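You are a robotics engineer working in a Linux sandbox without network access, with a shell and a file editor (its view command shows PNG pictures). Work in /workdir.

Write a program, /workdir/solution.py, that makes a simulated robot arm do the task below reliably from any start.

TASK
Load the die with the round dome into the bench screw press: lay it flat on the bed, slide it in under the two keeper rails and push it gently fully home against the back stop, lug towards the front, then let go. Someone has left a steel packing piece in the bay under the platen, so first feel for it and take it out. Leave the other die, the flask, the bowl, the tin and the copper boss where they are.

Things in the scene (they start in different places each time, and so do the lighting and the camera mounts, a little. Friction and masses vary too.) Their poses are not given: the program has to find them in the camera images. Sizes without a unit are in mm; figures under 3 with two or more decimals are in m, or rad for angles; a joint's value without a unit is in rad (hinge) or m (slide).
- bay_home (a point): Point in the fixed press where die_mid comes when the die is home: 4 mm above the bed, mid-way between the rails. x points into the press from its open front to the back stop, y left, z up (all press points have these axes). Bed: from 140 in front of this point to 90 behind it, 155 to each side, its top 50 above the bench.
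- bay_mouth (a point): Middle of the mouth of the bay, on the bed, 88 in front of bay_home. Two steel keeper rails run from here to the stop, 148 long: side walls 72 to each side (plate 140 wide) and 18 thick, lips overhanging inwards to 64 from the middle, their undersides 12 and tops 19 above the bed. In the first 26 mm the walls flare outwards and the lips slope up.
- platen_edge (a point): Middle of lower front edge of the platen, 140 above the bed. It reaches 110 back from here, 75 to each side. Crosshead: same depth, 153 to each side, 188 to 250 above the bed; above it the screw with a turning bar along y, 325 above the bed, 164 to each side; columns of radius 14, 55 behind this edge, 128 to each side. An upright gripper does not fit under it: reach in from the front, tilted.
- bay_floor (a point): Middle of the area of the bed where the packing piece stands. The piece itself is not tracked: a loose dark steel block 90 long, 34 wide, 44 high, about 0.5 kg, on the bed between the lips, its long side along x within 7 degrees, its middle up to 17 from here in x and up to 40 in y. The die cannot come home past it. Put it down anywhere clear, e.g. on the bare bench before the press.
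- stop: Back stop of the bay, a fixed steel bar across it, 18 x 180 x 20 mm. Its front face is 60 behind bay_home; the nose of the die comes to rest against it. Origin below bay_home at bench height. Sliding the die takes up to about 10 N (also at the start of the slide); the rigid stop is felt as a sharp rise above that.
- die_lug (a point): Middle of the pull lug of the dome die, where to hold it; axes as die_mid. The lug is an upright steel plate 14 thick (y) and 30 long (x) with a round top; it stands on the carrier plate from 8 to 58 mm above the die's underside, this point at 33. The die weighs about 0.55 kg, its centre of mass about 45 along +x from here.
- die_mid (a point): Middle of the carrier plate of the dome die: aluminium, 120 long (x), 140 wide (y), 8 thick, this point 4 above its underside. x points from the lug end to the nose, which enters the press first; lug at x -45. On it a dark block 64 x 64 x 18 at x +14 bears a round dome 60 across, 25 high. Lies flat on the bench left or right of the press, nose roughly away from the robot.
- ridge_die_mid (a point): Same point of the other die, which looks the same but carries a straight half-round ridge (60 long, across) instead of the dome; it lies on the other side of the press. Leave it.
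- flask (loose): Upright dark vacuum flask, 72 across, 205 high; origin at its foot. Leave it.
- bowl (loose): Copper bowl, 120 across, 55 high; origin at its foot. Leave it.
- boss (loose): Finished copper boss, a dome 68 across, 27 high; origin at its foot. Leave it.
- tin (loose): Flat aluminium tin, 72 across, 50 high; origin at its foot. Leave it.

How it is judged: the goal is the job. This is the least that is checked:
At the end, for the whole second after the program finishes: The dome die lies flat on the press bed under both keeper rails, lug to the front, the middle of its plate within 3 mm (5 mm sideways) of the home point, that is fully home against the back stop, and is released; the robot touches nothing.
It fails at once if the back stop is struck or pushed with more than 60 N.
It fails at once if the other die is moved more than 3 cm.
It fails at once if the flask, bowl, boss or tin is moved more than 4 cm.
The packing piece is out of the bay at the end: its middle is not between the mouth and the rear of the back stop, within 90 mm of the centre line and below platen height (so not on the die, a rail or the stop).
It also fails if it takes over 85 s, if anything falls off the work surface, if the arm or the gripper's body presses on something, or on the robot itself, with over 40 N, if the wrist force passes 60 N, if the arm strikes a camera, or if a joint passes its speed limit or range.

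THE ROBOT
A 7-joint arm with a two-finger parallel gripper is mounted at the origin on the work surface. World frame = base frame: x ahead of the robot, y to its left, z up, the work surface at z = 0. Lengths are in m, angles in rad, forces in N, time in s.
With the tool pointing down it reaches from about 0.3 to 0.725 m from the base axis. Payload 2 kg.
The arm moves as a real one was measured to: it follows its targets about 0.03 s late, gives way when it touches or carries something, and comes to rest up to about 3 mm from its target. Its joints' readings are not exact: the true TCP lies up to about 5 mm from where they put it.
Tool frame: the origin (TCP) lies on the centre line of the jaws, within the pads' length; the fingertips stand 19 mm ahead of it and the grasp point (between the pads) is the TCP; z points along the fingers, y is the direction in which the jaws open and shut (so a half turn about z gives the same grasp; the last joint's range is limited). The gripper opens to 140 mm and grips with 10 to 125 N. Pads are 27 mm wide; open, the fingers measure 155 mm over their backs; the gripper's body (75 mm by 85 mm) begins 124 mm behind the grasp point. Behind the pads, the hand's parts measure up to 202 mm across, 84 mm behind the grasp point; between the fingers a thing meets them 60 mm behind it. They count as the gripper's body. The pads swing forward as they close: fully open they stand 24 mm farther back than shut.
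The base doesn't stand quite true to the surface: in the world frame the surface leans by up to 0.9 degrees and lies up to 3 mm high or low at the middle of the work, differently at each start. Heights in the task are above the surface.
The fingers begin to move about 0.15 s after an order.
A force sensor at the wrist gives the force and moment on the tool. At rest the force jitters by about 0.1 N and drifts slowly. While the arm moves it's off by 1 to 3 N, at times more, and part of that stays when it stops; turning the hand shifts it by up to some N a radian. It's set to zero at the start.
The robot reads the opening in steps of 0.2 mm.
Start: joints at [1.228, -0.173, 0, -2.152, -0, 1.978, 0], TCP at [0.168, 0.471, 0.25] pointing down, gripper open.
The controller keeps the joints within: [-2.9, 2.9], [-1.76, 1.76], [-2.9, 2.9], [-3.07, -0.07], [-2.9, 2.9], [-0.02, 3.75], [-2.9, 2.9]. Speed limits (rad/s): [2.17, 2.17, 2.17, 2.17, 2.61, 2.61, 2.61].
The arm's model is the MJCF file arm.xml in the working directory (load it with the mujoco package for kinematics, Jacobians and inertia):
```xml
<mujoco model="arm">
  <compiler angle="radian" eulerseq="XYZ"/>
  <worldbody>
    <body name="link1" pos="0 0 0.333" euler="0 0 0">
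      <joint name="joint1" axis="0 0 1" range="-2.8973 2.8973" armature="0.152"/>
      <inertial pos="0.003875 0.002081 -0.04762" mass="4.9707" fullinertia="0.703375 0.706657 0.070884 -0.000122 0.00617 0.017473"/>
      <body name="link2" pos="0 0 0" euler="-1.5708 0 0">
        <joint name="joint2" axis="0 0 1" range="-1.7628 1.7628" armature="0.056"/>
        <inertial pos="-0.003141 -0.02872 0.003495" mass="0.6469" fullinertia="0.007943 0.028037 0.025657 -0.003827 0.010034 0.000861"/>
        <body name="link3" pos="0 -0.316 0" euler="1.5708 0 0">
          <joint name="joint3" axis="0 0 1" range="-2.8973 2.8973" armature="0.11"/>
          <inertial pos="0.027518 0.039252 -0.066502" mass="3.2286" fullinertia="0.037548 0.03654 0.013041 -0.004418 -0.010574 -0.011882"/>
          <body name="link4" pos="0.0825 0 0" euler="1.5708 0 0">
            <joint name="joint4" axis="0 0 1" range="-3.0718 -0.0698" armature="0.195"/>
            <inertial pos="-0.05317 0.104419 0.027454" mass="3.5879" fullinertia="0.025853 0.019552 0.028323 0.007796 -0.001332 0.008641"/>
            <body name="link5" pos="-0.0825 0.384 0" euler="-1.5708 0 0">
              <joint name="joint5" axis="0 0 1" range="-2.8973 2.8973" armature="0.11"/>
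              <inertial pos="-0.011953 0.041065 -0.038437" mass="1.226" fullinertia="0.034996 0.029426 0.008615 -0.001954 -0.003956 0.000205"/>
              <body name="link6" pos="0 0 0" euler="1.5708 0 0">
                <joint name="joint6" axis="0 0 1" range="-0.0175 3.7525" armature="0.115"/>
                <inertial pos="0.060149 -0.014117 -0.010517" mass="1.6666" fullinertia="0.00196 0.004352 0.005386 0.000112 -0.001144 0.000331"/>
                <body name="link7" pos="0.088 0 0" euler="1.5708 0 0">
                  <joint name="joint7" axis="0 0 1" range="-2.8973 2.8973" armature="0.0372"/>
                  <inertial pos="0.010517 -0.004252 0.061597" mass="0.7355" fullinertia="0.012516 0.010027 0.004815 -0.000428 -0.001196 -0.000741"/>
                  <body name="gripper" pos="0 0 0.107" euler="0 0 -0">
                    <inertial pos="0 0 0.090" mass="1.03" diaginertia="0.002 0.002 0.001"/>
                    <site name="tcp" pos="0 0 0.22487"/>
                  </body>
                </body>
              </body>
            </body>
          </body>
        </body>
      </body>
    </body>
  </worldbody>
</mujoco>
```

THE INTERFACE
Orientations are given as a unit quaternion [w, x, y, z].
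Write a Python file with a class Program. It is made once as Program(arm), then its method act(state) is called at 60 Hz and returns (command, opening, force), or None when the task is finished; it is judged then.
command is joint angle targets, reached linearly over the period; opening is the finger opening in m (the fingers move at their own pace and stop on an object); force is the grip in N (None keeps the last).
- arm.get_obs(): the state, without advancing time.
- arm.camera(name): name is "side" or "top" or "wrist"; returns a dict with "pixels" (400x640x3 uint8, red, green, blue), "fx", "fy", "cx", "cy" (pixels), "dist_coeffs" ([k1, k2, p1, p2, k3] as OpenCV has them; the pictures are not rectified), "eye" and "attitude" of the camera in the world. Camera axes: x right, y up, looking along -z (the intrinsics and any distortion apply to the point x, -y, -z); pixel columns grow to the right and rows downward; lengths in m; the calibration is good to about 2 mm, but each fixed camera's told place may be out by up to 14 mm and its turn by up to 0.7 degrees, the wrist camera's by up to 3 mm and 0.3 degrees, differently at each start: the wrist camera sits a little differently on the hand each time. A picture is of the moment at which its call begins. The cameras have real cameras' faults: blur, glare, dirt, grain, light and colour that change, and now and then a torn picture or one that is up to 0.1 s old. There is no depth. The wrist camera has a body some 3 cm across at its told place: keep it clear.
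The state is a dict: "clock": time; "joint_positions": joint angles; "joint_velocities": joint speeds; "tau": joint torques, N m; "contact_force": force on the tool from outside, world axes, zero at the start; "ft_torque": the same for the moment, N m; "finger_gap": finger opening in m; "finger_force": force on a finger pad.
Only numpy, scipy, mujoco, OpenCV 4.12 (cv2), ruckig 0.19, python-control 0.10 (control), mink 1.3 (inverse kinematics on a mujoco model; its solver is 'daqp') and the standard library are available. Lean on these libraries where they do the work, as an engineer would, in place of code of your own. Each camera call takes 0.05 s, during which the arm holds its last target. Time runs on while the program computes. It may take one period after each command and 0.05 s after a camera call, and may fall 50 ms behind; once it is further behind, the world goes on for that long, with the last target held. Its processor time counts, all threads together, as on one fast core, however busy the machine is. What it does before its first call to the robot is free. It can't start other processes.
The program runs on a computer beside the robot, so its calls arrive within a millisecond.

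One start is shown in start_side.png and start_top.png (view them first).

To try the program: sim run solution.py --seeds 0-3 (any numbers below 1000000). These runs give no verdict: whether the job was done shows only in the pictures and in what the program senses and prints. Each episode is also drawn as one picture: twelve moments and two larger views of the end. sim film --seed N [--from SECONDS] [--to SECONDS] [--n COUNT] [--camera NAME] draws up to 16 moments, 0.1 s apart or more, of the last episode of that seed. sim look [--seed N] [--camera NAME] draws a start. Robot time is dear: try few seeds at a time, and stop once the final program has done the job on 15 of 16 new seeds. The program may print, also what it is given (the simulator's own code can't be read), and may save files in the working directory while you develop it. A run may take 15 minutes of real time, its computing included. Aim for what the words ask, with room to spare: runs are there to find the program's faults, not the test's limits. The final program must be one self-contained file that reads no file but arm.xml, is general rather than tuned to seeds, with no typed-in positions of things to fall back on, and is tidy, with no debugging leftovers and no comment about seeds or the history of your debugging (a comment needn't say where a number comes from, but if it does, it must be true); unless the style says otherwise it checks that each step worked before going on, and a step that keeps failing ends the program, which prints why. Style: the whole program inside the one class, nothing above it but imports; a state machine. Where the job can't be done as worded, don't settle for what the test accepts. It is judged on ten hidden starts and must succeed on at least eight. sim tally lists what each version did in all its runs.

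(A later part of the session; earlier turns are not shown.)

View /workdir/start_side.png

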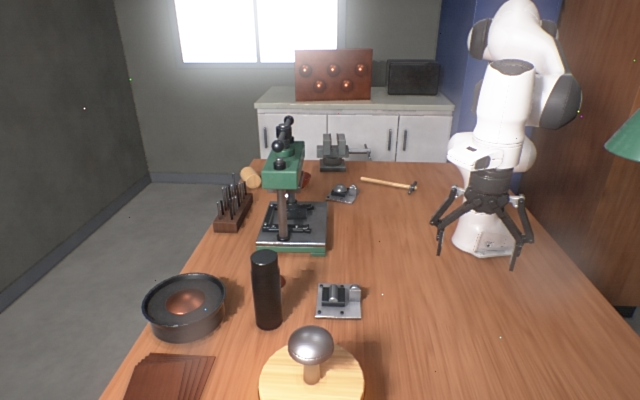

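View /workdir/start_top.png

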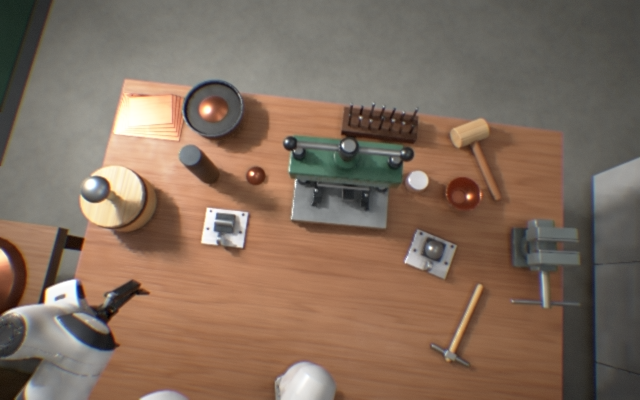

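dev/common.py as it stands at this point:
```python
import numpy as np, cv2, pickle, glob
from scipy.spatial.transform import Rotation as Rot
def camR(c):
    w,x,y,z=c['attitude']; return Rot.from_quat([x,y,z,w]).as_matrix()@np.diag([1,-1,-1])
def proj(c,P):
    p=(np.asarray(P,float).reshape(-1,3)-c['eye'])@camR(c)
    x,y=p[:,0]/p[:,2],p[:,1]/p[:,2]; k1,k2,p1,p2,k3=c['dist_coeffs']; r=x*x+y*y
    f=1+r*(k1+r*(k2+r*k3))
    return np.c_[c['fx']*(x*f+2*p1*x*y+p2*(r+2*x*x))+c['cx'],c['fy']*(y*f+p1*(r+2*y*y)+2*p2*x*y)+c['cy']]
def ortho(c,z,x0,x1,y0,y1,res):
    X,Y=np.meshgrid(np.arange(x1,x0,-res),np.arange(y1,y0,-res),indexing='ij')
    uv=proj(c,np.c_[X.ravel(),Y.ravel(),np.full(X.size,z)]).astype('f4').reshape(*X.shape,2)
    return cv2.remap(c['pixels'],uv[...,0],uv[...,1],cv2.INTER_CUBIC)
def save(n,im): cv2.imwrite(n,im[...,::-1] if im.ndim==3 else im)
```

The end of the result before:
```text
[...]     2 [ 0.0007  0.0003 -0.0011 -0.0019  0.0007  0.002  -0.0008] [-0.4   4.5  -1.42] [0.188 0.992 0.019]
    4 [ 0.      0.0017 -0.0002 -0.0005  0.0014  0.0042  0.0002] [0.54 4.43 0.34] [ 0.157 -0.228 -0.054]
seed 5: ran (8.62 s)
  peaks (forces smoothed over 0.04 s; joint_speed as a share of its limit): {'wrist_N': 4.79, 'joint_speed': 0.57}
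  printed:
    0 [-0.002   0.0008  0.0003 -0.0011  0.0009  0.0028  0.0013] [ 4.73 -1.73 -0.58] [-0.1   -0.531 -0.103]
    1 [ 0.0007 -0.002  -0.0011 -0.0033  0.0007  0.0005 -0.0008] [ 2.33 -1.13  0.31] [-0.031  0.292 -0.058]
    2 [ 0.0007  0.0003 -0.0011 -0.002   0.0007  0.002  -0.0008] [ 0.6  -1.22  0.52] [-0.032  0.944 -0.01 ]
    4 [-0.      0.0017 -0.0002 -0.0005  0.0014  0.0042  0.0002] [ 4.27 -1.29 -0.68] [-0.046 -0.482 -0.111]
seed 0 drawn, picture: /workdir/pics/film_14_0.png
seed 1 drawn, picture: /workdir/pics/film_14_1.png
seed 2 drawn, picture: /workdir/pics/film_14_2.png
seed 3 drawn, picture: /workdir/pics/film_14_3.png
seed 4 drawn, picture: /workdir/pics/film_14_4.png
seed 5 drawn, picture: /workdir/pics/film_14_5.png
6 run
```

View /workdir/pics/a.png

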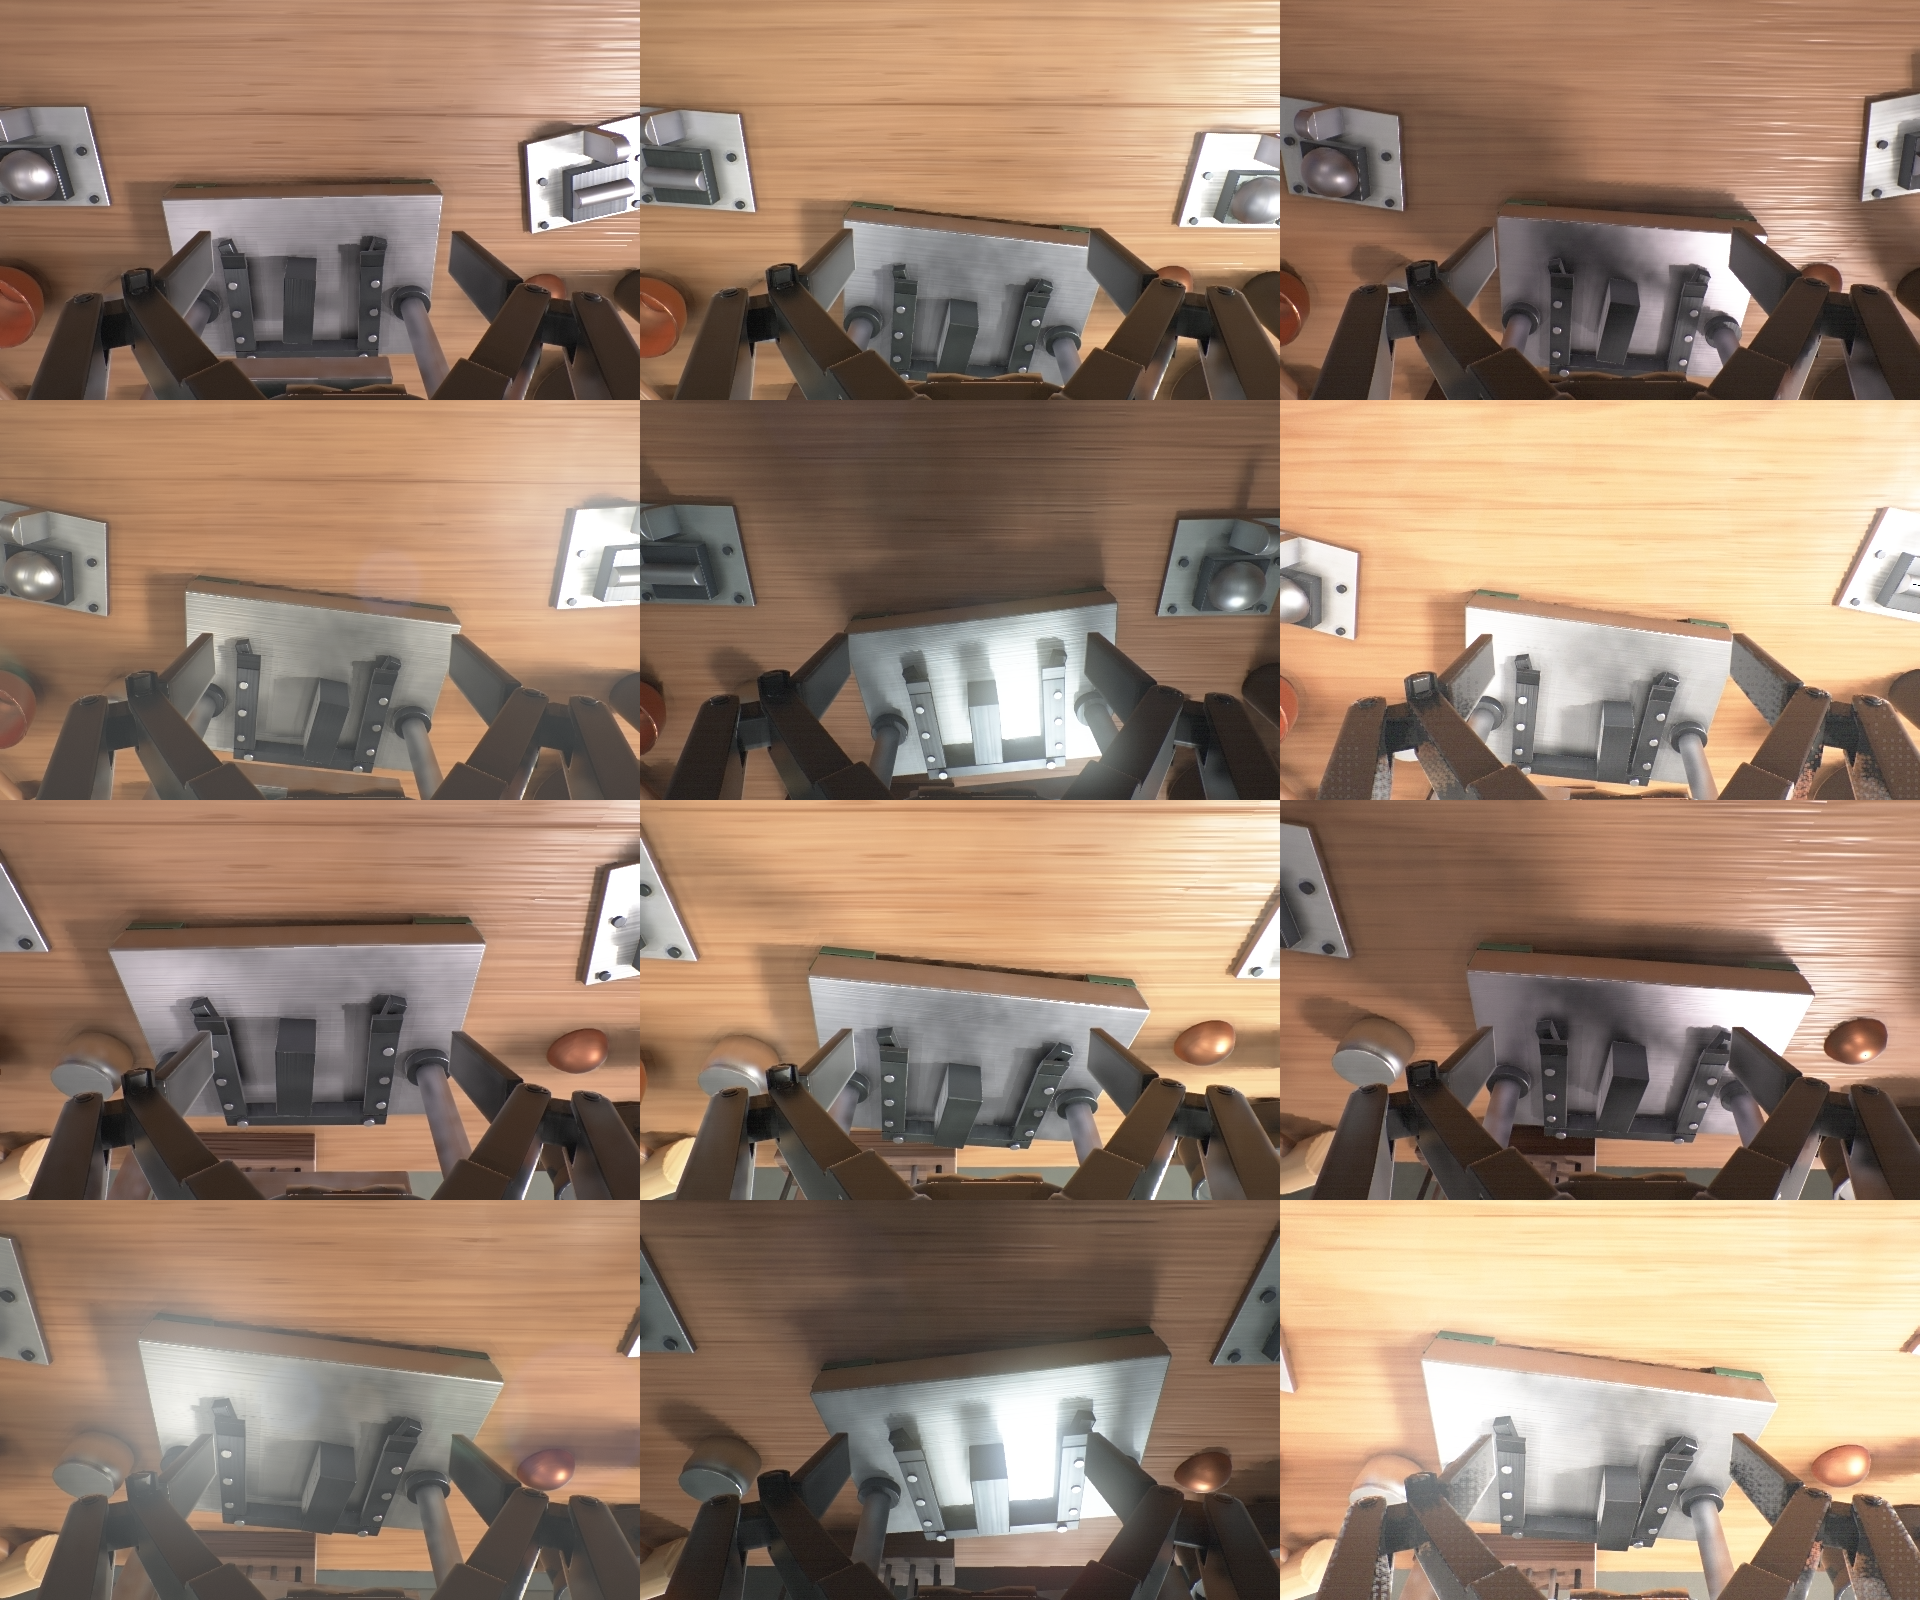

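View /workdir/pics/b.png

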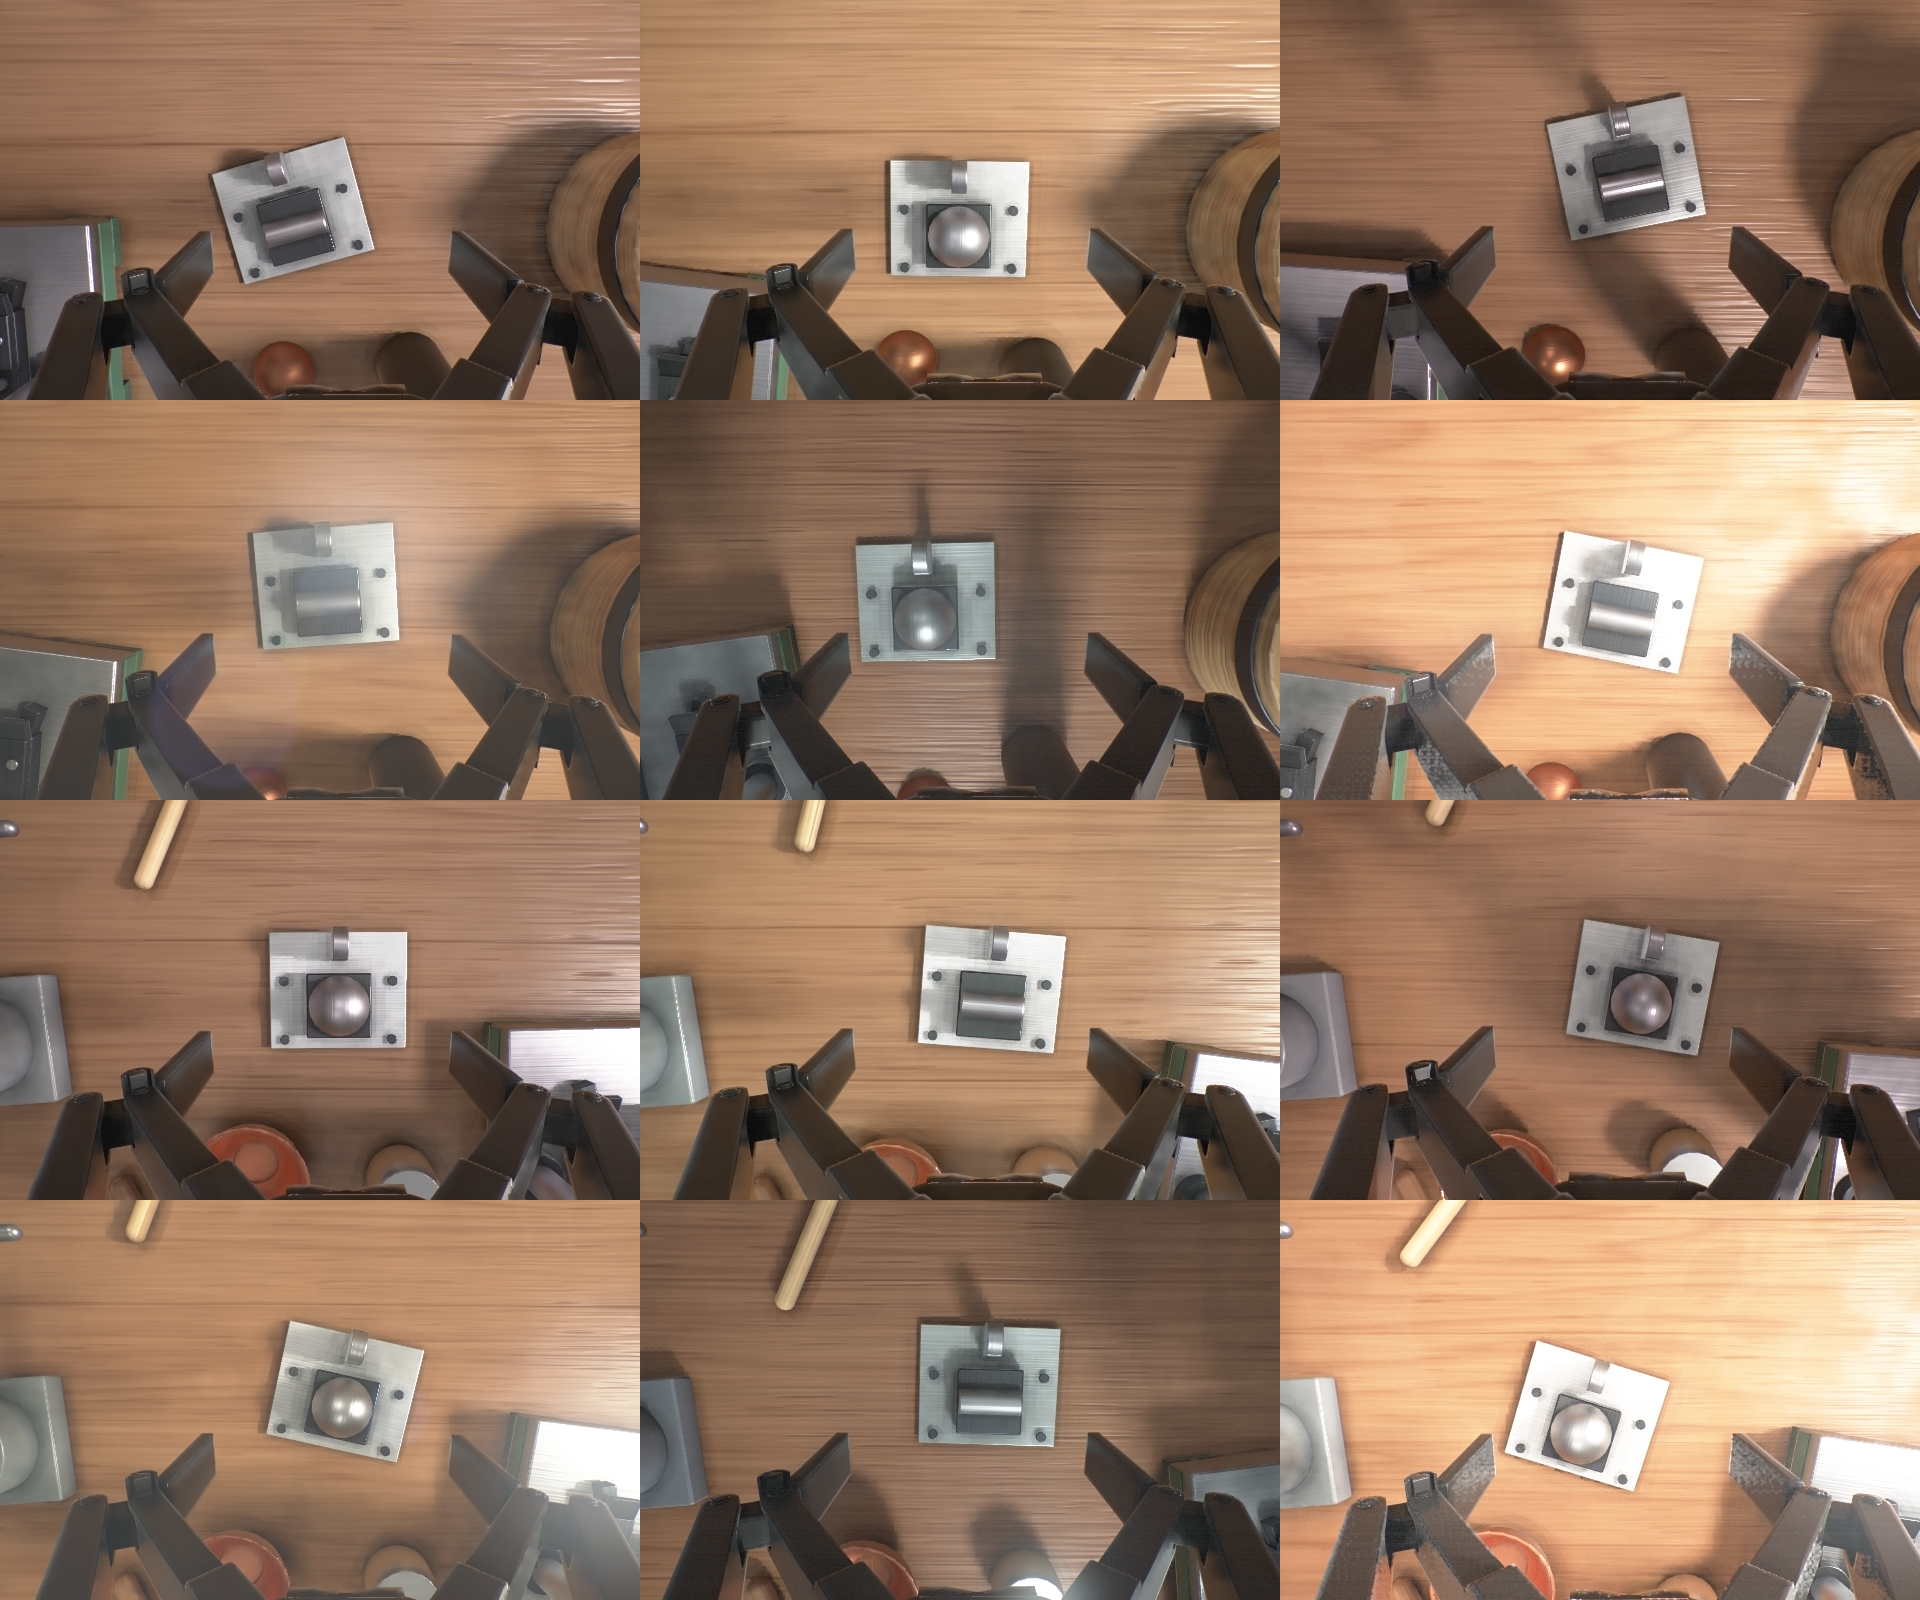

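```bash
cd /workdir; cat > dev/vis.py <<'E'
from common import *
from scipy.optimize import least_squares
from scipy.ndimage import map_coordinates
def warm(px):
    f=cv2.GaussianBlur(px.astype('f4'),(0,0),.8)
    return (f[...,0]-f[...,2])/(f.sum(2)+30)
def place(pose,P): return Rot.from_euler('z',pose[3]).apply(P)+pose[:3]
def coarse(c):
    res=.004
    X,Y=np.meshgrid(np.arange(.25,.9,res),np.arange(-.6,.6,res),indexing='ij')
    def plan(im,z):
        uv=proj(c,np.c_[X.ravel(),Y.ravel(),np.full(X.size,z)]).astype('f4').reshape(*X.shape,2)
        return cv2.remap(im,uv[...,0],uv[...,1],cv2.INTER_LINEAR)
    w=warm(c['pixels']); wood=np.median(plan(w,0)[:60])
    grey=np.clip(1-w/wood,0,.8).astype('f4')
    f=c['pixels'].astype('f4'); green=np.clip((f[...,1]-np.maximum(f[...,0],f[...,2]))/(f.sum(2)+30)*30,0,1)
    def match(im,box,yaws,m=.02,open_back=False):
        n=int((np.hypot(*np.abs(box).max(1))+m)/res)+1
        a,b=np.mgrid[-n:n+1,-n:n+1]*res; out=[]
        for y in yaws:
            u,v=a*np.cos(y)+b*np.sin(y),-a*np.sin(y)+b*np.cos(y)
            d=np.maximum(np.maximum(box[0][0]-u,u-box[0][1]),np.abs(v)-box[1][1])
            i=(d<0)&(d>-m);o=(d>0)&(d<m)
            if open_back: o&=u<box[0][1]; i&=(u<box[0][0]+m)|(np.abs(v)>box[1][1]-m)
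            out.append(cv2.filter2D(im,-1,(i/i.sum()-o/o.sum()).astype('f4')))
        return np.array(out)
    yaws=np.radians(np.arange(-30,31,2))
    S=match(plan(grey,.05),[[-.14,-.04],[-.155,.155]],yaws,open_back=True)+match(plan(green,.28),[[-.055,.055],[-.153,.153]],yaws)*.3
    k,i,j=np.unravel_index(S.argmax(),S.shape); press=np.array([X[i,j],Y[i,j],.05,yaws[k]]); sc=[S.max()]
    S=match(plan(grey,.008),[[-.06,.06],[-.07,.07]],yaws,.016); dies=[]
    for sg in (1,-1):
        T=S*((sg*(Y-press[1])>.2)&(X<press[0]-.05))
        k,i,j=np.unravel_index(T.argmax(),S.shape); dies.append(np.array([X[i,j],Y[i,j],0,yaws[k]])); sc.append(T.max())
    return press,dies,sc
def sample(segs,step=.004):
    P=[];T=[]
    for a,b in segs:
        a=np.array(a)/1e3;b=np.array(b)/1e3;L=np.linalg.norm(b-a);n=max(2,int(L/step))
        P.append(a+(b-a)*((np.arange(n)+.5)/n)[:,None]);T.append(np.tile((b-a)/L,(n,1)))
    return np.vstack(P),np.vstack(T)
def draw(c,pose,segs,im,k=2,col=(0,255,0)):
    P,_=sample(segs,.003)
    for u in proj(c,place(pose,P)): cv2.circle(im,tuple(np.round((u+.5)*k-.5).astype(int)),1,col,-1) if k>2 else cv2.circle(im,tuple(np.round((u+.5)*k-.5).astype(int)),0,col,-1)
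def fit(c,pose,segs):
    P,T=sample(segs); w=warm(c['pixels']); pose=pose.copy()
    for reach in (20,10,5,3):
        uv=proj(c,place(pose,P)); t=proj(c,place(pose,P+T*1e-3))-uv; t/=np.linalg.norm(t,axis=1)[:,None]; n=np.c_[-t[:,1],t[:,0]]
        s=np.arange(-reach,reach+.1,.25); G=uv[:,None]+s[None,:,None]*n[:,None]
        pr=np.gradient(map_coordinates(w,[G[...,1],G[...,0]],order=1),axis=1)
        k=pr.argmax(1); tg=G[np.arange(len(k)),k]; ok=(uv[:,1]<225)|(abs(uv[:,0]-330)<115)
        r=least_squares(lambda p:((proj(c,place(p,P))-tg)*n).sum(1)[ok],pose,loss='cauchy',f_scale=reach/6,x_scale=.01);pose=r.x
    return pose,np.mean(abs(r.fun)<1)
if __name__=='__main__':
    import time
    np.set_printoptions(precision=4,suppress=True)
    for f in sorted(glob.glob('data/snap*')):
        t=time.time();print(*coarse(pickle.load(open(f,'rb'))['top']),time.time()-t)
    bed=[((-140,155,0),(-140,-155,0)),((-140,-155,0),(-30,-155,0)),((-30,155,0),(-140,155,0))]
    ex=[((-62,s*y,z),(60,s*y,z)) for s in(1,-1) for y,z in((64,19),(90,19),(72,0))]+[((60,-90,20),(60,90,20)),((60,-64,0),(60,64,0)),((78,-90,20),(78,90,20)),((-88,-100,0),(-88,100,0))]
    pl=[((x,-75,140),(x,75,140)) for x in (-55,-41)]
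    ims=[]
    for f in sorted(glob.glob('data/view*')):
        d=pickle.load(open(f,'rb')); p,dies,_=coarse(d['top']); print(f,p)
        for k in ('w1','w2','w2b'):
            q,s=fit(d[k],p,[(b,a) for a,b in bed]);print('  ',q,s)
        im=cv2.resize(d[k]['pixels'],None,fx=2,fy=2,interpolation=cv2.INTER_CUBIC);draw(d[k],q,bed+ex,im);draw(d[k],q,pl,im,col=(255,0,0));ims.append(im[200:,200:1100])
    save('pics/a.png',np.vstack([np.hstack(ims[i:i+2]) for i in range(0,6,2)]))
E
python dev/vis.py
```

View /workdir/pics/a.png

```text
[ 0.658   0.032   0.05   -0.0698] [array([ 0.486 ,  0.332 ,  0.    , -0.1047]), array([ 0.458, -0.34 ,  0.   ,  0.   ])] [np.float32(0.7795245), np.float32(0.5516027), np.float32(0.6620973)] 1.714259386062622
[ 0.634 -0.032  0.05   0.   ] [array([0.486 , 0.304 , 0.    , 0.2793]), array([ 0.47, -0.34,  0.  ,  0.  ])] [np.float32(0.85690767), np.float32(0.57008076), np.float32(0.63034445)] 1.5662832260131836
[ 0.666   0.      0.05   -0.1396] [array([0.486, 0.34 , 0.   , 0.   ]), array([ 0.454 , -0.316 ,  0.    , -0.1047])] [np.float32(0.8082273), np.float32(0.6434339), np.float32(0.6378468)] 1.5394001007080078
[0.662 0.028 0.05  0.   ] [array([0.442 , 0.364 , 0.    , 0.1745]), array([ 0.462 , -0.304 ,  0.    , -0.1745])] [np.float32(0.48136434), np.float32(0.38265264), np.float32(0.5155842)] 1.5330631732940674
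[ 0.658  -0.016   0.05   -0.1396] [array([0.474, 0.352, 0.   , 0.   ]), array([ 0.478 , -0.324 ,  0.    , -0.2094])] [np.float32(0.7712268), np.float32(0.560996), np.float32(0.62171733)] 1.5368380546569824
[0.642  0.056  0.05   0.1396] [array([0.462, 0.328, 0.   , 0.   ]), array([ 0.45, -0.3 ,  0.  ,  0.  ])] [np.float32(0.6877551), np.float32(0.57747555), np.float32(0.64414)] 1.5904791355133057
[ 0.666  -0.02    0.05   -0.1396] [array([ 0.486 ,  0.368 ,  0.    , -0.1745]), array([ 0.498 , -0.364 ,  0.    , -0.3142])] [np.float32(0.58266234), np.float32(0.3744348), np.float32(0.63044614)] 1.5586292743682861
[ 0.654 -0.012  0.05   0.   ] [array([0.474 , 0.312 , 0.    , 0.1745]), array([ 0.442 , -0.316 ,  0.    ,  0.2094])] [np.float32(0.7816762), np.float32(0.6003819), np.float32(0.59861547)] 1.5429608821868896
data/view_3005105.pkl [ 0.634 -0.032  0.05   0.   ]
   [ 0.6078 -0.015   0.0845  0.0151] 0.48
   [ 0.6175 -0.0345  0.0499  0.0199] 0.6356589147286822
   [ 0.6197 -0.0334  0.0452  0.0201] 0.6434108527131783
data/view_3033211.pkl [ 0.666   0.      0.05   -0.1396]
   [ 0.5265  0.1135  0.3578 -0.1216] 0.4155844155844156
   [ 0.67    0.004   0.027  -0.0943] 0.46017699115044247
   [ 0.6696  0.0043  0.0276 -0.0945] 0.4424778761061947
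data/view_3037275.pkl [0.662 0.028 0.05  0.   ]
   [ 0.6673  0.0243  0.0206 -0.0785] 0.6037735849056604
   [ 0.6382  0.02    0.066  -0.0834] 0.5765765765765766
   [ 0.6496  0.0171  0.0471 -0.0782] 0.7280701754385965
data/view_3042830.pkl [ 0.658  -0.016   0.05   -0.1396]
   [ 0.6362  0.0007  0.0554 -0.1286] 0.7204301075268817
   [ 0.6771  0.0042  0.0398 -0.0658] 0.3333333333333333
   [ 0.6733 -0.0052  0.049  -0.0993] 0.3465346534653465
data/view_3052623.pkl [0.642  0.056  0.05   0.1396]
   [0.6318 0.0609 0.0709 0.1283] 0.5258620689655172
   [0.6249 0.0486 0.0708 0.1302] 0.5652173913043478
   [0.6249 0.0489 0.0708 0.1297] 0.6
data/view_3169992.pkl [ 0.666  -0.02    0.05   -0.1396]
   [ 0.5294  0.1022  0.3555 -0.155 ] 0.3684210526315789
   [ 0.6545 -0.0186  0.0368 -0.1424] 0.5258620689655172
   [ 0.6552 -0.016   0.0362 -0.1446] 0.4051724137931034
```

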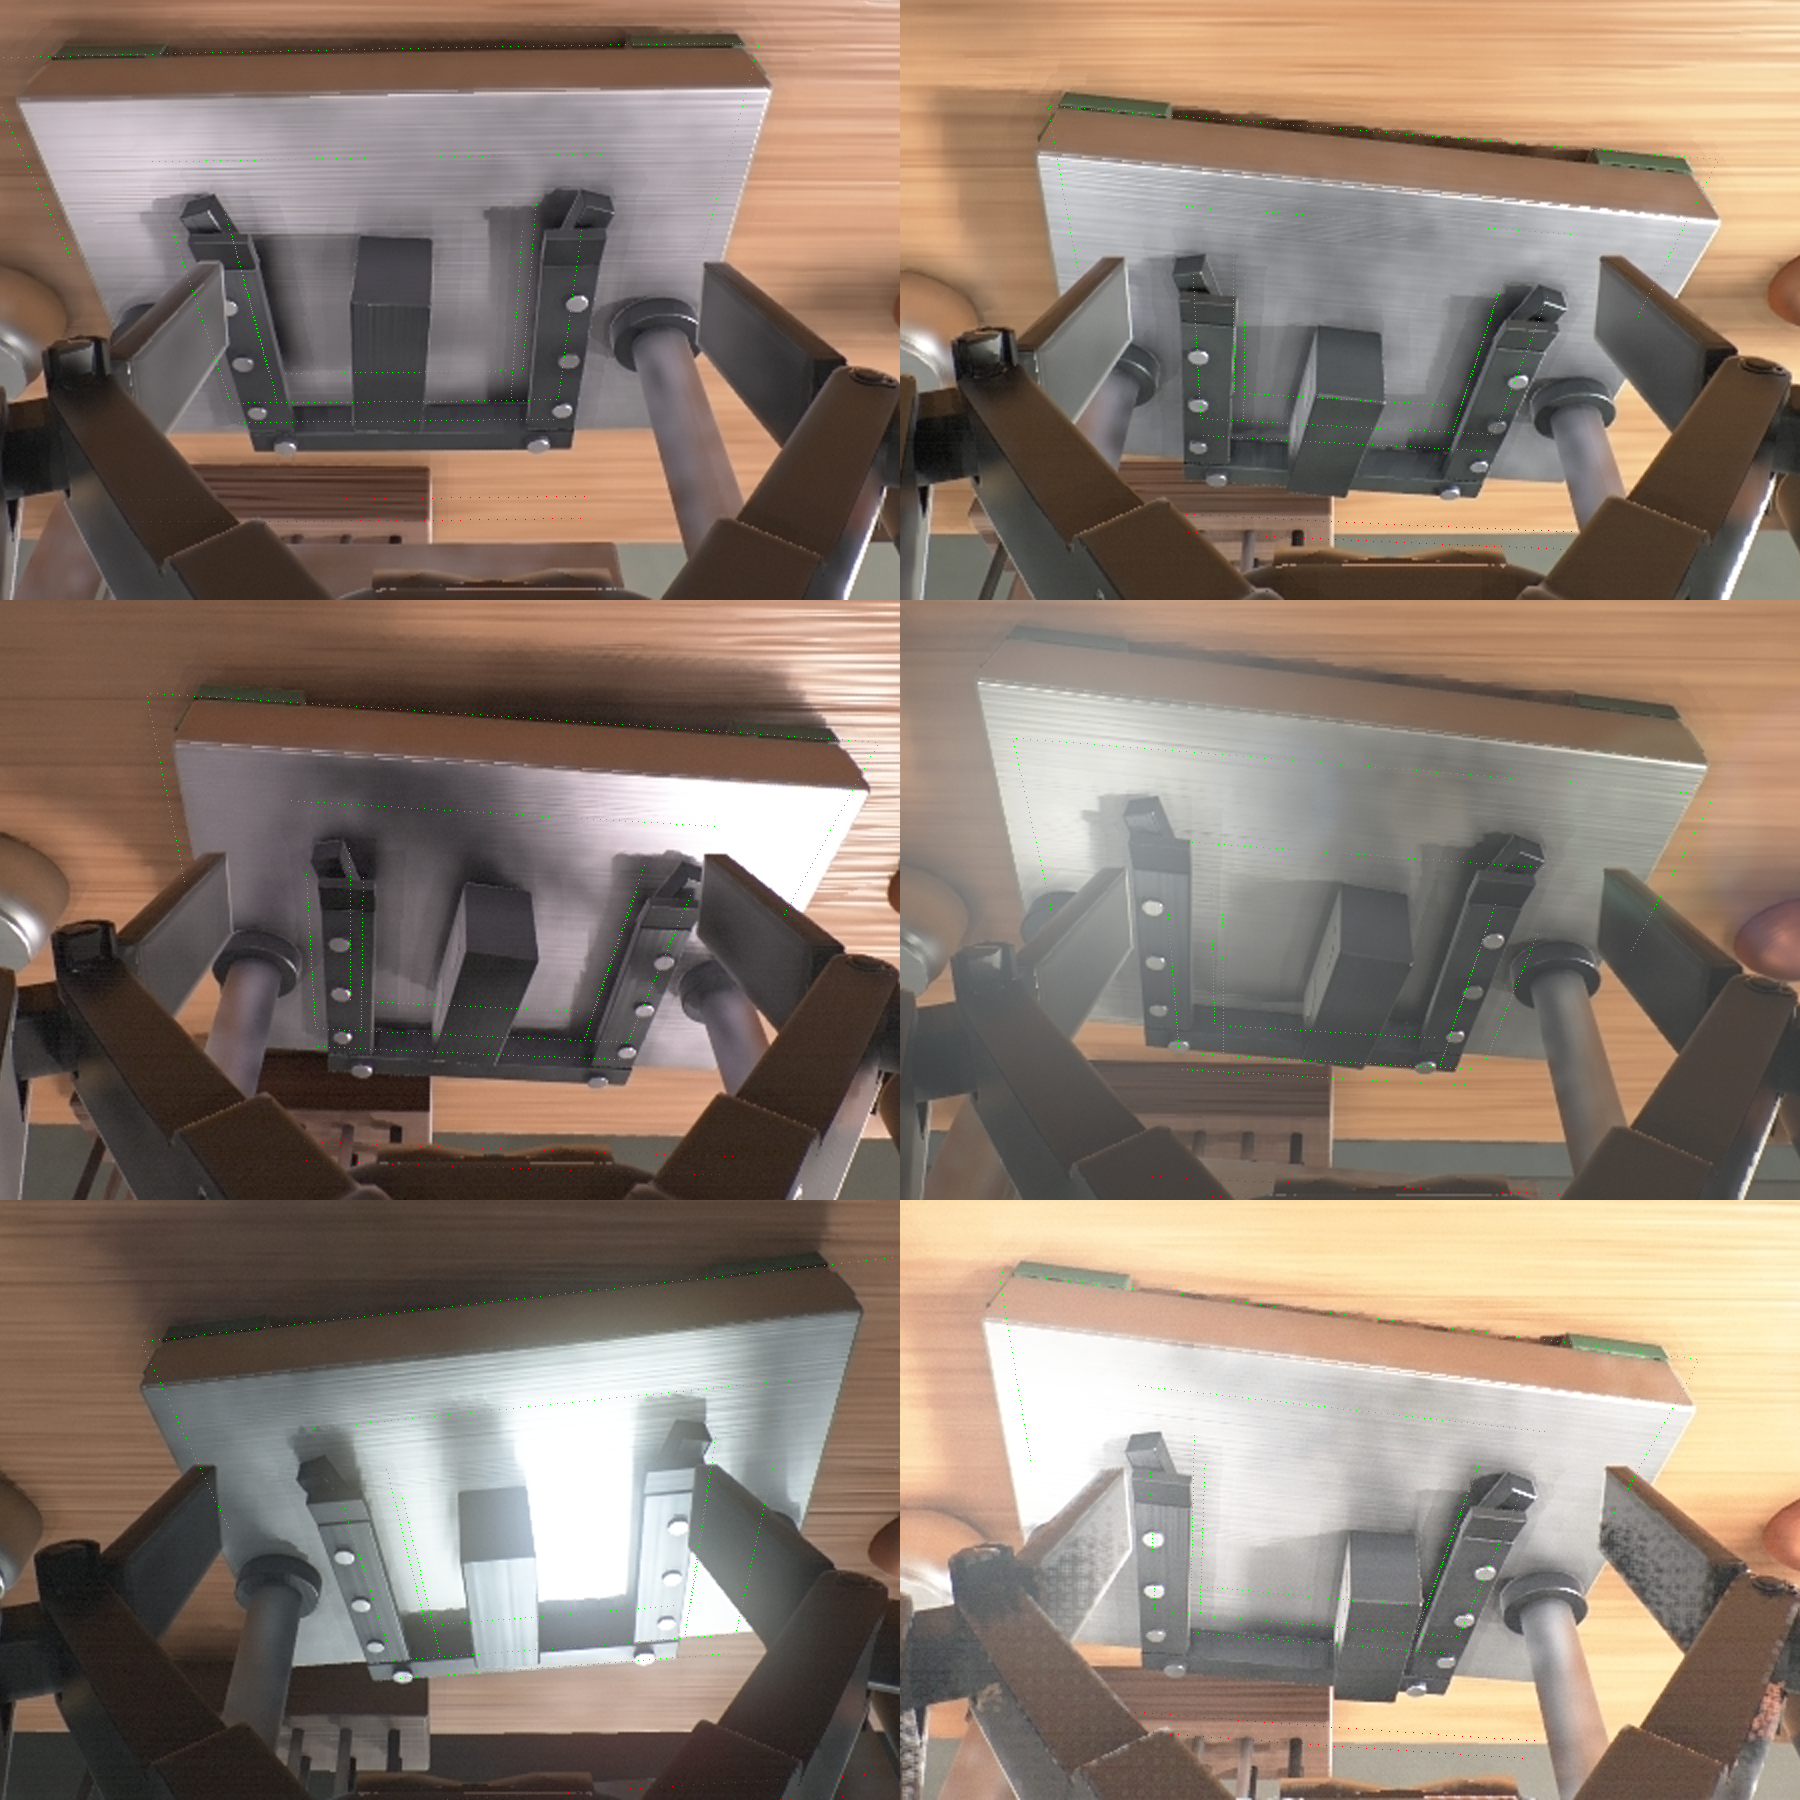

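```bash
cd /workdir; sed -i 's/\[(b,a) for a,b in bed\]/bed/' dev/vis.py; sed -i "s/for f in sorted(glob.glob('data\/snap\*')):/for f in []:/" dev/vis.py; python dev/vis.py
```

View /workdir/pics/a.png

```text
data/view_3005105.pkl [ 0.634 -0.032  0.05   0.   ]
   [ 0.6367 -0.0239  0.049   0.0184] 0.9821428571428571
   [ 0.6355 -0.024   0.0493  0.0161] 0.9833333333333333
   [ 0.6355 -0.0242  0.0493  0.0151] 0.9916666666666667
data/view_3033211.pkl [ 0.666   0.      0.05   -0.1396]
   [ 0.8317 -0.1476 -0.3139 -0.3201] 0.3360655737704918
   [ 0.6586  0.0017  0.0513 -0.1281] 0.6822429906542056
   [ 0.6587  0.0017  0.0513 -0.1283] 0.6542056074766355
data/view_3037275.pkl [0.662 0.028 0.05  0.   ]
   [ 0.6813  0.0155  0.0294 -0.0816] 1.0
   [ 0.6716  0.0216  0.0489 -0.0867] 0.9607843137254902
   [ 0.6715  0.0216  0.0489 -0.0864] 0.9411764705882353
data/view_3042830.pkl [ 0.658  -0.016   0.05   -0.1396]
   [ 0.6483 -0.0178  0.0504 -0.136 ] 1.0
   [ 0.6484 -0.0176  0.0504 -0.1396] 0.8938053097345132
   [ 0.6482 -0.0178  0.0505 -0.1407] 0.8938053097345132
data/view_3052623.pkl [0.642  0.056  0.05   0.1396]
   [0.6624 0.0316 0.0491 0.1307] 1.0
   [0.6435 0.0439 0.0745 0.1261] 0.7238095238095238
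   [0.6432 0.0442 0.075  0.1254] 0.7714285714285715
data/view_3169992.pkl [ 0.666  -0.02    0.05   -0.1396]
   [ 0.6667 -0.021   0.0546 -0.151 ] 1.0
   [ 0.6657 -0.0205  0.055  -0.1529] 0.9901960784313726
   [ 0.6657 -0.0205  0.055  -0.1529] 1.0
```

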